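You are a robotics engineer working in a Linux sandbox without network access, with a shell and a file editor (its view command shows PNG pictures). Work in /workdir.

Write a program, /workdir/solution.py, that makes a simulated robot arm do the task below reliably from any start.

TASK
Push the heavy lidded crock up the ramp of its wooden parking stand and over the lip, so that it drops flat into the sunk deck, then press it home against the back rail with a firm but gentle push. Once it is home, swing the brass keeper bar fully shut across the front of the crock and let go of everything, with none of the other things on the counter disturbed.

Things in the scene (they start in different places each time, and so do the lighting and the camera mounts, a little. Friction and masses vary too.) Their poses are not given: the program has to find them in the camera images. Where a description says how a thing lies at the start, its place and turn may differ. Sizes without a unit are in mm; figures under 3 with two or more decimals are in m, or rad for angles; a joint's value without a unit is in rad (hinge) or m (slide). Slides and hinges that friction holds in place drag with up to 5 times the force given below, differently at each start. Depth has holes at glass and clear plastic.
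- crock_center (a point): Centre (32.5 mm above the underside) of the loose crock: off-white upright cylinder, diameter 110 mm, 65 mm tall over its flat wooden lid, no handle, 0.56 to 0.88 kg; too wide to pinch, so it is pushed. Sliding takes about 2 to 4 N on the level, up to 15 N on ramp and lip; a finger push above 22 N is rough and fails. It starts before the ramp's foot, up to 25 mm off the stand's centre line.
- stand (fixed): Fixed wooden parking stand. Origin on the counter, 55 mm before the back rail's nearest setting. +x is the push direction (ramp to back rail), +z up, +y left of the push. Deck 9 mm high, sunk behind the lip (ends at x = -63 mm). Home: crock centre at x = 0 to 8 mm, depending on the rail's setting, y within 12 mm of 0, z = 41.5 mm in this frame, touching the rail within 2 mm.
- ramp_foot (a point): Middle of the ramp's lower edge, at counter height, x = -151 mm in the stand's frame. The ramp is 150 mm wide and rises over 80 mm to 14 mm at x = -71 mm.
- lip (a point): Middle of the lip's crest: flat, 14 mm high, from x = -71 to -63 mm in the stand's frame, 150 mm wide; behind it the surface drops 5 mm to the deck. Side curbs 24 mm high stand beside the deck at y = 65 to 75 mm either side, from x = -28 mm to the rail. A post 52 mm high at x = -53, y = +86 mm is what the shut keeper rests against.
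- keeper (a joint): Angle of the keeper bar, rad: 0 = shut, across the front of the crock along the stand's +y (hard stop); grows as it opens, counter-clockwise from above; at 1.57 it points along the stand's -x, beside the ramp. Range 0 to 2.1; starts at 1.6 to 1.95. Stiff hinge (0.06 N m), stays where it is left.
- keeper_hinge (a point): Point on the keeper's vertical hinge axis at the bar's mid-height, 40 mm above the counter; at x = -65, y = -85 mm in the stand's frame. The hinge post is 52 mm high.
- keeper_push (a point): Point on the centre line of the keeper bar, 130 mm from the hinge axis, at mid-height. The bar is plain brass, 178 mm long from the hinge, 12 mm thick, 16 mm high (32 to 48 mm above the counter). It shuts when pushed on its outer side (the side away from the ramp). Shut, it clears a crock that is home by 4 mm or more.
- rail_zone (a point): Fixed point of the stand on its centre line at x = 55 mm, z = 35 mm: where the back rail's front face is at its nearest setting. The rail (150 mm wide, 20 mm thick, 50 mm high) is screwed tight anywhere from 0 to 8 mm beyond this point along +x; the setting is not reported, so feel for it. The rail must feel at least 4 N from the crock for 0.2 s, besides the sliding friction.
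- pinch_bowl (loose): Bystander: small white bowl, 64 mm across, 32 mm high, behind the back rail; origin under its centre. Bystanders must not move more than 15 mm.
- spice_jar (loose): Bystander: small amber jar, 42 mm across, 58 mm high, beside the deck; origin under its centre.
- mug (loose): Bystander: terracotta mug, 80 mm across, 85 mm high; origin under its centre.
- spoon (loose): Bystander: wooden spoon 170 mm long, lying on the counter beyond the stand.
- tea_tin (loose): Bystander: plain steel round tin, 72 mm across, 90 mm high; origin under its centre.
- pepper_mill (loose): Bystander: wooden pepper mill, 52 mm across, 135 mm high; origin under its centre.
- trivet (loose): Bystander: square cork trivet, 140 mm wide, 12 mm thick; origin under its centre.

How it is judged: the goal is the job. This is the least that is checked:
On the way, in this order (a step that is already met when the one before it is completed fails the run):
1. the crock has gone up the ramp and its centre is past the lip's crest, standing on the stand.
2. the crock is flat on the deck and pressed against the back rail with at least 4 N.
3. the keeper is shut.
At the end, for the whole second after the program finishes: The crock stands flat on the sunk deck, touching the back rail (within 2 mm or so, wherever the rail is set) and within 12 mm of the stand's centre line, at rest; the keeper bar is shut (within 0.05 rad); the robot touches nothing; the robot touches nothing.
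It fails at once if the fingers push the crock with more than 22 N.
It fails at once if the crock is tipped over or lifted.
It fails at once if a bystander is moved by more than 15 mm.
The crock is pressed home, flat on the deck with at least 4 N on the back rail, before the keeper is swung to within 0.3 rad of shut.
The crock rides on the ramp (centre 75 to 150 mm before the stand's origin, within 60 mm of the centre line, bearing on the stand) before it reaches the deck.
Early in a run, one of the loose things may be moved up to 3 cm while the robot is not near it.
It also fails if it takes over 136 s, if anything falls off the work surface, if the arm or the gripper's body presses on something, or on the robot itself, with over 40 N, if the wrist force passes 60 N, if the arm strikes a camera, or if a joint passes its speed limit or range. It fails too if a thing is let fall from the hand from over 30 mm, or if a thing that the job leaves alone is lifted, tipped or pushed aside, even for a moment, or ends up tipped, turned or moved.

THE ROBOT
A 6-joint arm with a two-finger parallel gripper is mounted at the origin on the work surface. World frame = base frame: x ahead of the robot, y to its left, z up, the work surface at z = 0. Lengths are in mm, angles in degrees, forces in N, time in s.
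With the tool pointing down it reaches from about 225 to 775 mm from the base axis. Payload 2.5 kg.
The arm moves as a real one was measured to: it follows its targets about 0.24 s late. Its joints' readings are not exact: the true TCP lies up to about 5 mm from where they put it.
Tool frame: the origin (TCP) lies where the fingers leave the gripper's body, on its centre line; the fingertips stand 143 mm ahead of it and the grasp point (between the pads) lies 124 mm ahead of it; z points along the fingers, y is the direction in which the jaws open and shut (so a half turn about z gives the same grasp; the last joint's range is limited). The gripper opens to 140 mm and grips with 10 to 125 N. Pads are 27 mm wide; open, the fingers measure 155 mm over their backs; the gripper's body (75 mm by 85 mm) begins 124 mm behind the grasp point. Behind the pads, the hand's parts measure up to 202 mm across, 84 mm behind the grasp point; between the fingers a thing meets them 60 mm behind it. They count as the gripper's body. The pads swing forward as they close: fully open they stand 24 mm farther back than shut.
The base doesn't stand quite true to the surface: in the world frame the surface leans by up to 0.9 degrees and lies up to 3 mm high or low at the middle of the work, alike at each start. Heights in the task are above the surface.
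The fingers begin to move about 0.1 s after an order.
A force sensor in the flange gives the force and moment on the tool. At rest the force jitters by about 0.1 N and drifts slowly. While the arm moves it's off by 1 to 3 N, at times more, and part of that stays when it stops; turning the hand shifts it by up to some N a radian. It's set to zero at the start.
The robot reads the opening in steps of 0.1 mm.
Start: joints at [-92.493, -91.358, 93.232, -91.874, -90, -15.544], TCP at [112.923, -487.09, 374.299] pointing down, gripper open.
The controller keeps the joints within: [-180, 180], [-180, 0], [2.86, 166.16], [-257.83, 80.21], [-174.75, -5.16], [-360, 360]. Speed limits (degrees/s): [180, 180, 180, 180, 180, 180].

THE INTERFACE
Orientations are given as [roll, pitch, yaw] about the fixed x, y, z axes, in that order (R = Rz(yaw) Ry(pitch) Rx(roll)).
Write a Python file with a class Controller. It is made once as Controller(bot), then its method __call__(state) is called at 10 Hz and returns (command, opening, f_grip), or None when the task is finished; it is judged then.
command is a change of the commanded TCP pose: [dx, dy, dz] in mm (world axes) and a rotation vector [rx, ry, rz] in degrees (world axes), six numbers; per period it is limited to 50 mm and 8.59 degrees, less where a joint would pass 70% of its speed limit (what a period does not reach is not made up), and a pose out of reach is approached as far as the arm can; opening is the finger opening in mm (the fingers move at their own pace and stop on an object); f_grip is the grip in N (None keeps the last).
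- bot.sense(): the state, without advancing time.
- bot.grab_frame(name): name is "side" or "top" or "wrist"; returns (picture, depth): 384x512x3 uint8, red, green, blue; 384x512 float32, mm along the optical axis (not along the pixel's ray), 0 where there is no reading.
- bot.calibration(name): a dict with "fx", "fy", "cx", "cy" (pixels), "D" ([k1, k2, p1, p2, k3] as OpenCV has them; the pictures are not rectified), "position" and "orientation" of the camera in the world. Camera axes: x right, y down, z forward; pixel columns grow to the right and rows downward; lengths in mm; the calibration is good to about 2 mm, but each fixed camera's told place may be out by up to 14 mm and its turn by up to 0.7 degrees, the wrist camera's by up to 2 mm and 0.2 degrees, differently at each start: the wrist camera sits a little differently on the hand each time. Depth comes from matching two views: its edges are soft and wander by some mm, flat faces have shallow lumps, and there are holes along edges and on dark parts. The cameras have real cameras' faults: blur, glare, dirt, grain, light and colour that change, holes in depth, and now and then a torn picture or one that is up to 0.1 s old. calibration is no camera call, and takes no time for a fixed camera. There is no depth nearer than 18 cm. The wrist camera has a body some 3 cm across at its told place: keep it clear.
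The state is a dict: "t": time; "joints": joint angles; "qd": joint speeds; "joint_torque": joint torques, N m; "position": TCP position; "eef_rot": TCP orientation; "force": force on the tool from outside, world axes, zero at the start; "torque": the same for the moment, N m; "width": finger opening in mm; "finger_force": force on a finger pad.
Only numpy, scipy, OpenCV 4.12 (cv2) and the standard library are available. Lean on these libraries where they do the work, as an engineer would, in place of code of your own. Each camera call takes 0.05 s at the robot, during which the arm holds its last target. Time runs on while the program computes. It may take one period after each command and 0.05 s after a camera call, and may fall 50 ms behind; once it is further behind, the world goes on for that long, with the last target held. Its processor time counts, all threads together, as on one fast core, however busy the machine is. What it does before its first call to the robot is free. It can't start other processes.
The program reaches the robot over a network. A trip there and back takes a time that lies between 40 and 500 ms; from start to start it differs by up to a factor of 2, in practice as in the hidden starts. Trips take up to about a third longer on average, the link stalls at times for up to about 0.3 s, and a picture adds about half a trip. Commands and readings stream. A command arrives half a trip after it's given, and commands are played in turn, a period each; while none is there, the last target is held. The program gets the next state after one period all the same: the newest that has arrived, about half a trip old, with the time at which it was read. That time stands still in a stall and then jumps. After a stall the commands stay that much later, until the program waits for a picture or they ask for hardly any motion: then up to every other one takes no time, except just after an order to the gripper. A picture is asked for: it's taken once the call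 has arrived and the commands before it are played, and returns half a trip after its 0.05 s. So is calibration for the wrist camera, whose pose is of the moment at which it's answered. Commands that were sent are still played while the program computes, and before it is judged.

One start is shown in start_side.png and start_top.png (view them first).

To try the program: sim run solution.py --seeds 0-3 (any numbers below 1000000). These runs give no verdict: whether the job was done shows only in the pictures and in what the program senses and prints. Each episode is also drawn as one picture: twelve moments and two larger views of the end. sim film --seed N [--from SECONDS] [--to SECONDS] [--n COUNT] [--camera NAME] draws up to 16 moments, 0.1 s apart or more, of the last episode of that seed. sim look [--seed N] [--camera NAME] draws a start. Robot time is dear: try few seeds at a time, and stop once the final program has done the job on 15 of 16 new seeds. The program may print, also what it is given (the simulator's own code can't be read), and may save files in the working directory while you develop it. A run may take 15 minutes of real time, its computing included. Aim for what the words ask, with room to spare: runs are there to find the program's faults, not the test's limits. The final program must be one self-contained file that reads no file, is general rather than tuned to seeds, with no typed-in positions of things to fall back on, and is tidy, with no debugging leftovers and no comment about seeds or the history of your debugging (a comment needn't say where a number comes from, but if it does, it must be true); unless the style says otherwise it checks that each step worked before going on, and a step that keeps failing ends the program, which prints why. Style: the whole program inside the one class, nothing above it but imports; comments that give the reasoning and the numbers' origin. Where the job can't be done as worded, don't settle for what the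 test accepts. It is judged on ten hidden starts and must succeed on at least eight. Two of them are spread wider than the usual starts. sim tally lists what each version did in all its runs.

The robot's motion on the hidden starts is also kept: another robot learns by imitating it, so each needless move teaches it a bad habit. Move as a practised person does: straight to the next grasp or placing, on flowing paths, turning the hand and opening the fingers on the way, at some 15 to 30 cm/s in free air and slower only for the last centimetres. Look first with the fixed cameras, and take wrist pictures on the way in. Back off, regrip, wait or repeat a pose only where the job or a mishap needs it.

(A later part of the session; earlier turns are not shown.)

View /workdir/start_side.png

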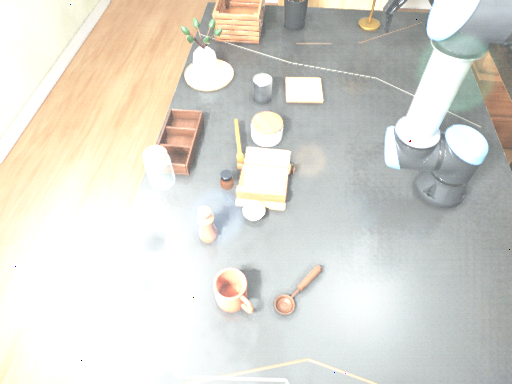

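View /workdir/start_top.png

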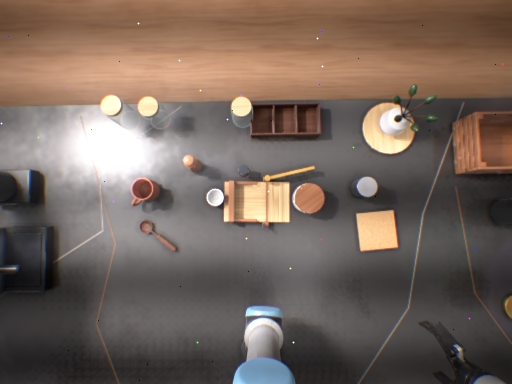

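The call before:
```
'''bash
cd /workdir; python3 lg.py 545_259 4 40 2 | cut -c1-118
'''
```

```text
4.13 [-285.7   -0.7  232.2] [-295.9   15.2  233.0] F [8.2 2.7 1.8] w50.2 ff0.0 go_to_view/settle
4.33 [-285.7   -0.7  232.2] [-288.0    2.8  232.3] F [7.9 4.2 2.1] w50.0 ff0.0 go_to_view/settle
5.08 [-291.7   -1.8  223.2] [-285.7   -0.7  232.3] F [7.8 4.4 1.9] w50.0 ff0.0 push_home/follow
5.28 [-307.9   -5.0  194.7] [-285.7   -0.7  232.3] F [7.7 4.4 1.8] w50.0 ff0.0 push_home/follow
5.48 [-325.9   -8.8  146.9] [-286.6   -0.9  231.1] F [8.1 4.4 2.2] w50.0 ff0.0 push_home/follow
5.68 [-334.3  -10.8   94.1] [-293.6   -2.3  220.1] F [8.5 4.0 2.0] w50.0 ff0.0 push_home/follow
5.88 [-332.1  -10.8   48.2] [-308.4   -5.5  191.7] F [8.4 4.5 2.0] w50.0 ff0.0 push_home/follow
6.08 [-323.8  -10.3   25.5] [-324.1   -9.2  147.4] F [6.8 3.0 2.8] w50.0 ff0.0 push_home/follow
6.28 [-316.6   -9.9   20.0] [-332.3  -11.1   96.9] F [8.0 4.2 1.2] w50.0 ff0.0 push_home/follow
6.48 [-316.6   -9.9   20.0] [-331.3  -11.1   54.2] F [7.3 4.0 0.0] w50.0 ff0.0 push_home
6.68 [-316.6   -9.9   20.0] [-323.9  -10.4   30.6] F [7.6 5.5 1.1] w50.0 ff0.0 push_home
6.88 [-316.6   -9.9   20.0] [-318.4  -10.1   22.4] F [8.5 3.9 1.3] w50.0 ff0.0 push_home
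7.08 [-316.6   -9.9   20.0] [-317.0  -10.0   20.5] F [7.7 3.9 2.0] w50.0 ff0.0 push_home
7.28 [-311.5   -9.7   20.0] [-316.7   -9.9   20.1] F [7.6 4.0 1.7] w50.0 ff0.0 push_home/follow
7.48 [-305.6   -9.4   20.0] [-316.7   -9.9   20.0] F [7.9 4.4 1.8] w50.0 ff0.0 push_home/follow
7.68 [-298.9   -9.1   20.0] [-315.7   -9.9   20.0] F [7.0 4.2 2.0] w50.0 ff0.0 push_home/follow
7.88 [-288.1   -8.6   20.0] [-311.3   -9.7   20.0] F [7.7 4.1 1.4] w50.0 ff0.0 push_home/follow
8.08 [-276.2   -7.8   20.0] [-305.7   -9.4   20.0] F [8.1 4.5 2.1] w50.0 ff0.0 push_home/follow
8.28 [-264.4   -6.9   20.0] [-298.9   -9.2   20.0] F [5.5 4.3 1.7] w50.0 ff1.3 push_home/follow
8.48 [-252.6   -5.8   20.0] [-288.7   -8.7   20.1] F [5.4 3.7 1.2] w50.0 ff1.3 push_home/follow
8.68 [-240.7   -5.0   20.0] [-277.2   -7.9   20.1] F [5.0 4.1 1.2] w50.0 ff1.3 push_home/follow
8.88 [-228.8   -4.6   20.0] [-265.4   -7.0   20.1] F [4.6 4.5 2.1] w50.0 ff1.3 push_home/follow
9.08 [-217.0   -4.1   20.0] [-253.8   -6.1   20.1] F [3.0 3.8 2.5] w50.0 ff1.8 push_home/follow
9.28 [-205.1   -3.4   20.0] [-242.0   -5.4   20.2] F [4.3 3.9 3.3] w50.0 ff2.0 push_home/follow
9.48 [-193.3   -2.6   20.0] [-230.2   -4.9   20.3] F [3.5 3.9 3.3] w50.0 ff2.1 push_home/follow
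9.68 [-181.5   -1.8   21.1] [-218.3   -4.4   20.3] F [3.0 3.6 4.1] w50.1 ff2.2 push_home/follow
9.88 [-170.1   -1.0   24.4] [-206.4   -3.7   20.3] F [3.3 4.2 3.9] w50.1 ff2.3 push_home/follow
10.08 [-158.7   -0.2   27.5] [-194.6   -2.9   20.4] F [3.3 2.9 3.4] w50.1 ff2.1 push_home/follow
10.28 [-147.2    0.0   30.5] [-182.6   -1.8   21.5] F [ 4.9  3.6 -0.7] w50.0 ff1.5 push_home/follow
10.48 [-135.7    0.0   33.6] [-171.0   -0.9   24.1] F [ 5.4  3.3 -0.5] w50.0 ff1.6 push_home/follow
10.68 [-124.1    0.0   35.8] [-159.7   -0.3   27.2] F [ 4.6  4.8 -0.8] w50.0 ff1.7 push_home/follow
10.88 [-112.2   -0.0   35.3] [-148.2   -0.1   30.3] F [ 4.6  3.8 -0.2] w50.0 ff1.8 push_home/follow
11.08 [-100.8    0.0   34.7] [-136.8   -0.1   33.3] F [4.5 5.1 2.6] w50.1 ff2.0 push_home/follow
11.28 [-91.1  -0.0  34.3] [-125.3   -0.3   35.3] F [3.2 4.1 4.2] w50.1 ff2.4 push_home/follow
11.48 [-83.2   0.0  33.0] [-113.3   -0.2   35.4] F [6.0 3.8 1.5] w50.1 ff1.2 push_home/follow
11.68 [-77.1  -0.0  30.6] [-102.0   -0.0   34.6] F [ 5.4  4.9 -0.4] w50.0 ff1.1 push_home/follow
11.88 [-71.8  -0.0  29.1] [-92.2   0.0  34.1] F [6.4 4.3 0.6] w50.0 ff1.1 push_home/follow
12.08 [-67.2  -0.0  27.8] [-84.4  -0.2  32.9] F [4.6 3.9 3.4] w50.1 ff1.7 push_home/follow
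12.28 [-63.8   0.0  27.0] [-78.1  -0.3  31.1] F [4.9 4.2 4.1] w50.1 ff1.9 push_home/follow
12.48 [-63.8   0.0  27.0] [-72.7  -0.2  29.4] F [5.1 4.6 4.7] w50.1 ff1.9 push_home
12.68 [-63.8   0.0  27.0] [-68.1  -0.2  28.2] F [5.1 4.3 5.0] w50.1 ff1.9 push_home
12.88 [-63.8   0.0  27.0] [-65.2  -0.2  27.5] F [4.7 4.0 4.3] w50.1 ff2.0 push_home
13.08 [-63.5   0.0  27.0] [-64.4  -0.2  27.3] F [4.6 4.2 4.6] w50.1 ff2.0 push_home
13.28 [-63.2  -0.0  27.0] [-64.3  -0.3  27.2] F [4.5 4.0 4.6] w50.1 ff2.0 push_home
13.48 [-62.9  -0.0  27.0] [-64.2  -0.3  27.3] F [4.4 4.1 4.5] w50.1 ff2.0 push_home
13.68 [-62.6  -0.0  27.0] [-63.9  -0.3  27.2] F [4.6 3.8 4.2] w50.1 ff2.0 push_home
13.88 [-62.3  -0.0  27.0] [-63.7  -0.2  27.2] F [4.8 3.8 3.7] w50.1 ff1.9 push_home
14.08 [-62.0  -0.0  27.0] [-63.3  -0.2  27.1] F [6.5 3.7 0.9] w50.0 ff0.7 push_home
14.28 [-61.7  -0.0  27.0] [-62.8  -0.1  27.0] F [6.9 3.8 1.9] w50.0 ff0.7 push_home
14.48 [-61.4  -0.0  27.0] [-62.6  -0.0  27.0] F [6.1 4.2 1.6] w50.0 ff1.1 push_home
14.68 [-61.1  -0.0  27.0] [-62.4  -0.1  27.0] F [5.6 4.0 1.9] w50.0 ff1.2 push_home
14.88 [-60.8  -0.0  27.0] [-62.1  -0.1  27.0] F [5.5 3.8 1.9] w50.0 ff1.2 push_home
15.08 [-60.5  -0.0  27.0] [-61.8  -0.1  27.0] F [5.1 4.1 2.0] w50.0 ff1.2 push_home
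15.28 [-60.2   0.0  27.0] [-61.5  -0.1  27.0] F [5.1 4.3 1.6] w50.0 ff1.2 push_home
15.48 [-59.9   0.0  27.0] [-61.2  -0.1  27.1] F [5.0 4.1 1.9] w50.0 ff1.2 push_home
15.68 [-59.6   0.0  27.0] [-60.9  -0.1  27.0] F [5.3 4.3 1.7] w50.0 ff1.2 push_home
15.88 [-59.3   0.0  27.0] [-60.6  -0.1  27.1] F [5.2 4.6 1.8] w50.0 ff1.2 push_home
16.08 [-59.0   0.0  27.0] [-60.3  -0.1  27.0] F [4.9 4.6 1.8] w50.0 ff1.2 push_home
16.28 [-58.7   0.0  27.0] [-60.0  -0.1  27.1] F [5.0 4.7 1.7] w50.0 ff1.2 push_home
16.48 [-58.4   0.0  27.0] [-59.7  -0.1  27.0] F [4.8 4.9 2.1] w50.0 ff1.2 push_home
16.68 [-58.1   0.0  27.0] [-59.4  -0.1  27.0] F [5.2 4.6 2.2] w50.0 ff1.3 push_home
16.88 [-57.8   0.0  27.0] [-59.1  -0.1  27.1] F [4.9 4.7 2.0] w50.0 ff1.3 push_home
17.08 [-57.5   0.0  27.0] [-58.8  -0.1  27.0] F [4.9 4.8 2.3] w50.0 ff1.3 push_home
17.28 [-57.2  -0.0  27.0] [-58.5  -0.1  27.0] F [5.2 4.3 2.4] w50.0 ff1.3 push_home
17.48 [-56.9  -0.0  27.0] [-58.2  -0.1  27.0] F [5.4 4.4 2.2] w50.0 ff1.3 push_home
17.68 [-56.6  -0.0  27.0] [-57.9  -0.1  27.0] F [5.4 4.8 2.0] w50.0 ff1.3 push_home
17.88 [-56.3  -0.0  27.0] [-57.6  -0.1  27.0] F [5.4 4.2 2.5] w50.0 ff1.3 push_home
18.08 [-56.0  -0.0  27.0] [-57.3  -0.1  27.0] F [5.3 4.3 2.2] w50.0 ff1.3 push_home
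18.28 [-55.7  -0.0  27.0] [-57.0  -0.1  27.0] F [5.1 4.3 2.8] w50.0 ff1.3 push_home
18.48 [-55.4  -0.0  27.0] [-56.7  -0.1  27.0] F [5.1 4.6 2.5] w50.0 ff1.3 push_home
18.68 [-55.1  -0.0  27.0] [-56.4  -0.1  27.1] F [5.0 4.3 2.5] w50.0 ff1.3 push_home
18.88 [-54.8  -0.0  27.0] [-56.1  -0.1  27.0] F [4.8 4.3 2.3] w50.0 ff1.3 push_home
19.08 [-54.5  -0.0  27.0] [-55.8  -0.1  27.1] F [4.6 4.3 2.4] w50.0 ff1.3 push_home
19.28 [-54.2   0.0  27.0] [-55.5  -0.1  27.0] F [4.6 4.3 2.2] w50.0 ff1.3 push_home
19.48 [-53.9   0.0  27.0] [-55.2  -0.1  27.0] F [4.1 4.1 2.1] w50.0 ff1.3 push_home
19.68 [-53.6   0.0  27.0] [-54.9  -0.1  27.1] F [4.5 4.6 2.1] w50.0 ff1.3 push_home
19.88 [-53.3   0.0  27.0] [-54.6  -0.1  27.1] F [4.4 4.2 2.1] w50.0 ff1.3 push_home
20.08 [-53.0   0.0  27.0] [-54.3  -0.1  27.1] F [4.4 4.6 2.1] w50.0 ff1.3 push_home
20.28 [-52.7   0.0  27.0] [-54.0  -0.1  27.0] F [4.6 4.6 2.0] w50.0 ff1.3 push_home
20.48 [-52.4   0.0  27.0] [-53.7  -0.1  27.1] F [4.5 4.3 1.7] w50.0 ff1.3 push_home
20.68 [-52.1   0.0  27.0] [-53.4  -0.1  27.0] F [4.3 4.3 2.4] w50.0 ff1.3 push_home
20.88 [-51.8   0.0  27.0] [-53.1  -0.1  27.1] F [4.1 4.5 2.1] w50.0 ff1.3 push_home
21.08 [-51.5   0.0  27.0] [-52.8  -0.1  27.1] F [4.3 4.4 2.2] w50.0 ff1.3 push_home
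21.28 [-51.2   0.0  27.0] [-52.5  -0.1  27.1] F [4.3 4.0 2.2] w50.0 ff1.3 push_home
21.48 [-50.9  -0.0  27.0] [-52.2  -0.1  27.0] F [4.6 4.3 2.2] w50.0 ff1.3 push_home
21.68 [-50.6  -0.0  27.0] [-51.9  -0.1  27.1] F [4.5 4.0 2.7] w50.0 ff1.3 push_home
21.88 [-50.3  -0.0  27.0] [-51.6  -0.1  27.0] F [4.8 4.0 2.5] w50.0 ff1.3 push_home
22.08 [-50.0  -0.0  27.0] [-51.3  -0.1  27.0] F [4.8 4.1 2.3] w50.0 ff1.3 push_home
22.28 [-49.7  -0.0  27.0] [-51.1  -0.1  27.1] F [3.7 4.1 2.5] w50.0 ff1.7 push_home
22.48 [-49.4  -0.0  27.0] [-51.0  -0.2  27.1] F [2.8 3.9 2.7] w50.0 ff2.2 push_home
22.68 [-49.1  -0.0  27.0] [-50.9  -0.2  27.1] F [1.6 4.3 3.1] w50.0 ff2.6 push_home
22.88 [-48.8  -0.0  27.0] [-50.7  -0.2  27.1] F [0.9 4.1 3.2] w50.0 ff3.2 push_home
23.08 [-48.8  -0.0  27.0] [-50.5  -0.2  27.1] F [-0.2  4.2  3.4] w50.0 ff3.7 push_home
23.28 [-48.8  -0.0  27.0] [-50.4  -0.3  27.1] F [-1.1  4.3  3.8] w50.0 ff4.3 push_home
23.48 [-48.8  -0.0  27.0] [-50.4  -0.3  27.1] F [-2.5  4.4  4.1] w50.0 ff4.7 push_home
23.68 [-48.8  -0.0  27.0] [-50.4  -0.3  27.1] F [-2.5  4.5  3.7] w50.0 ff4.8 push_home
23.88 [-48.8  -0.0  27.0] [-50.3  -0.3  27.1] F [-2.6  4.3  3.9] w50.0 ff4.8 push_home
24.08 [-48.8  -0.0  27.0] [-50.3  -0.3  27.1] F [-2.7  4.2  3.8] w50.0 ff4.8 push_home
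24.28 [-48.8  -0.0  27.0] [-50.3  -0.3  27.1] F [-2.7  4.5  4.0] w50.0 ff4.8 push_home
24.48 [-51.5   0.3  27.9] [-50.3  -0.3  27.1] F [-2.6  4.2  3.8] w50.0 ff4.8 shut_keeper/follow
24.68 [-70.4   0.1  35.8] [-50.3  -0.3  27.1] F [-2.7  4.3  4.0] w50.0 ff4.8 shut_keeper/follow
24.88 [-87.1  -9.1  51.8] [-50.5  -0.2  27.1] F [-1.9  3.9  3.1] w50.0 ff4.4 shut_keeper/follow
25.08 [-103.2  -27.4   71.6] [-54.6   0.4  29.0] F [9.2 3.1 1.8] w50.0 ff0.0 shut_keeper/follow
25.28 [-128.7  -53.6   80.1] [-69.8  -1.5  37.1] F [8.3 3.8 1.4] w46.8 ff0.0 shut_keeper/follow
25.48 [-159.6  -78.1   80.2] [-86.0 -10.8  52.1] F [8.0 4.6 0.8] w38.4 ff0.0 shut_keeper/follow
25.68 [-184.2 -108.1   80.0] [-103.8  -29.1   69.5] F [8.3 3.7 1.2] w25.0 ff0.0 shut_keeper/follow
25.88 [-183.3 -127.4   55.4] [-128.7  -53.0   78.1] F [9.1 3.9 1.0] w12.0 ff0.0 shut_keeper/follow
26.08 [-183.3 -124.6   34.8] [-157.5  -78.2   80.1] F [8.2 2.8 1.8] w1.1 ff0.0 shut_keeper/follow
26.28 [-183.8 -114.2   28.0] [-177.6 -106.2   75.3] F [7.0 3.5 1.8] w0.0 ff0.0 shut_keeper/follow
26.48 [-184.5 -104.0   28.0] [-182.3 -122.0   56.1] F [8.7 3.6 0.7] w0.0 ff0.0 shut_keeper/follow
26.68 [-186.2  -90.5   28.0] [-183.2 -122.4   37.5] F [8.3 3.7 1.5] w0.0 ff0.0 shut_keeper/follow
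26.88 [-185.3  -68.0   28.0] [-183.8 -114.3   30.0] F [8.6 3.8 1.3] w0.0 ff0.0 shut_keeper/follow
27.08 [-179.4  -43.2   28.0] [-184.7 -104.1   28.4] F [8.3 3.3 2.1] w-0.0 ff0.3 shut_keeper/follow
27.28 [-168.2  -20.2   28.0] [-185.9  -89.6   28.2] F [8.7 3.5 1.3] w-0.0 ff0.4 shut_keeper/follow
27.48 [-152.3   -0.2   28.0] [-184.6  -68.5   28.2] F [8.3 3.3 1.4] w-0.0 ff0.4 shut_keeper/follow
27.68 [-132.6   16.0   28.0] [-178.7  -44.9   28.2] F [7.5 2.9 2.5] w-0.0 ff0.4 shut_keeper/follow
27.88 [-113.5   26.3   28.0] [-167.8  -22.3   28.3] F [7.7 3.2 1.2] w-0.0 ff0.4 shut_keeper/follow
28.08 [-100.6   30.9   28.0] [-152.3   -2.3   28.3] F [7.8 2.1 1.6] w-0.0 ff0.4 shut_keeper/follow
28.28 [-92.1  33.1  28.0] [-133.4   13.7   28.2] F [6.8 3.1 1.6] w-0.0 ff0.3 shut_keeper/follow
28.48 [-90.1  33.5  28.0] [-115.5   24.2   28.2] F [7.7 2.9 1.8] w-0.0 ff0.3 shut_keeper
28.68 [-90.1  33.5  28.0] [-102.3   29.7   28.1] F [8.2 3.4 1.0] w-0.0 ff0.3 shut_keeper
28.88 [-90.1  33.5  28.0] [-93.9  32.4  28.1] F [7.6 3.2 1.8] w-0.0 ff0.3 shut_keeper
29.08 [-89.7  33.6  28.0] [-91.0  33.3  28.0] F [7.7 2.8 1.5] w-0.0 ff0.3 shut_keeper
29.28 [-88.9  33.8  28.0] [-90.3  33.4  28.1] F [8.1 2.8 1.2] w-0.0 ff0.3 shut_keeper
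29.48 [-88.2  33.9  28.0] [-90.2  33.5  28.0] F [8.0 3.0 1.3] w-0.0 ff0.3 shut_keeper
29.68 [-87.4  34.0  28.0] [-89.8  33.5  28.1] F [7.8 2.8 1.2] w-0.0 ff0.3 shut_keeper
29.88 [-86.6  34.2  28.0] [-89.0  33.7  28.0] F [7.8 3.2 1.2] w-0.0 ff0.3 shut_keeper
30.08 [-85.8  34.3  28.0] [-88.3  33.8  28.1] F [7.6 3.7 1.6] w-0.0 ff0.3 shut_keeper
30.28 [-85.0  34.4  28.0] [-87.5  33.9  28.1] F [7.7 3.4 1.3] w-0.0 ff0.3 shut_keeper
30.48 [-84.3  34.6  28.0] [-86.7  34.1  28.0] F [8.2 3.0 1.2] w-0.0 ff0.3 shut_keeper
30.68 [-83.5  34.7  28.0] [-85.9  34.2  28.0] F [8.3 2.9 1.3] w-0.0 ff0.3 shut_keeper
30.88 [-82.7  34.8  28.0] [-85.1  34.3  28.0] F [7.8 3.0 1.7] w-0.0 ff0.3 shut_keeper
31.08 [-81.9  34.9  28.0] [-84.4  34.5  28.0] F [7.8 3.0 1.1] w-0.0 ff0.3 shut_keeper
31.28 [-81.1  35.0  28.0] [-83.6  34.6  28.0] F [7.3 3.5 1.5] w-0.0 ff0.3 shut_keeper
31.48 [-80.5  35.1  28.0] [-82.8  34.7  28.1] F [7.6 3.5 1.7] w-0.0 ff0.3 shut_keeper
31.68 [-79.8  35.2  28.0] [-82.0  34.8  28.1] F [7.5 3.9 1.3] w-0.0 ff0.3 shut_keeper
31.88 [-79.1  35.3  28.0] [-81.3  34.9  28.0] F [7.5 4.2 1.4] w-0.0 ff0.3 shut_keeper
32.08 [-78.5  35.3  28.0] [-80.5  35.0  28.1] F [7.7 3.7 1.1] w-0.0 ff0.3 shut_keeper
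32.28 [-77.8  35.4  28.0] [-79.9  35.1  28.0] F [7.5 3.8 1.4] w-0.0 ff0.3 shut_keeper
32.48 [-77.2  35.5  28.0] [-79.2  35.2  28.1] F [7.8 3.9 1.6] w-0.0 ff0.3 shut_keeper
32.68 [-76.5  35.6  28.0] [-78.8  35.2  28.0] F [5.3 4.0 1.8] w-0.0 ff1.3 shut_keeper
32.88 [-76.2  35.6  28.0] [-78.7  35.2  28.1] F [2.2 4.0 2.4] w-0.0 ff2.7 shut_keeper
33.08 [-76.2  35.6  28.0] [-78.5  35.2  28.1] F [-1.0  4.4  2.8] w-0.0 ff4.1 shut_keeper
33.28 [-76.2  35.6  28.0] [-78.3  35.2  28.1] F [-4.2  4.2  3.1] w-0.0 ff5.5 shut_keeper
33.48 [-76.2  35.6  28.0] [-78.1  35.2  28.1] F [-5.5  4.6  3.3] w-0.0 ff6.0 shut_keeper
33.68 [-76.2  35.6  28.0] [-78.2  35.2  28.1] F [-5.8  4.6  3.4] w-0.0 ff6.1 shut_keeper
33.88 [-78.9  35.6  29.1] [-78.1  35.2  28.1] F [-5.7  5.0  3.1] w-0.0 ff6.2 withdraw/follow
34.08 [-98.8  35.2  39.8] [-78.1  35.2  28.1] F [-5.6  4.8  3.2] w-0.0 ff6.2 withdraw/follow
34.28 [-116.5   32.7   63.9] [-78.3  35.2  28.1] F [-4.4  4.2  1.9] w-0.0 ff5.8 withdraw/follow
34.48 [-130.5   30.0   95.0] [-81.9  35.6  30.5] F [8.5 4.0 1.3] w0.0 ff0.0 withdraw/follow
34.68 [-139.2   26.9  134.0] [-98.0  34.7  42.1] F [7.7 4.3 1.3] w0.0 ff0.0 withdraw/follow
34.88 [-140.9   25.2  157.1] [-115.1   32.3   64.3] F [ 6.8  4.5 -0.2] w0.0 ff0.0 withdraw/follow
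35.08 [-141.0   25.0  160.0] [-129.0   29.4   95.1] F [7.1 3.8 1.2] w0.0 ff0.0 withdraw/settle
35.28 [-141.0   25.0  160.0] [-137.6   26.5  129.7] F [7.7 4.4 1.6] w0.0 ff0.0 withdraw/settle
35.48 [-141.0   25.0  160.0] [-140.3   25.2  151.6] F [8.0 3.6 3.0] w0.0 ff0.0 withdraw/settle
35.68 [-141.0   25.0  160.0] [-140.9   25.0  158.3] F [8.1 4.1 2.0] w0.0 ff0.0
```

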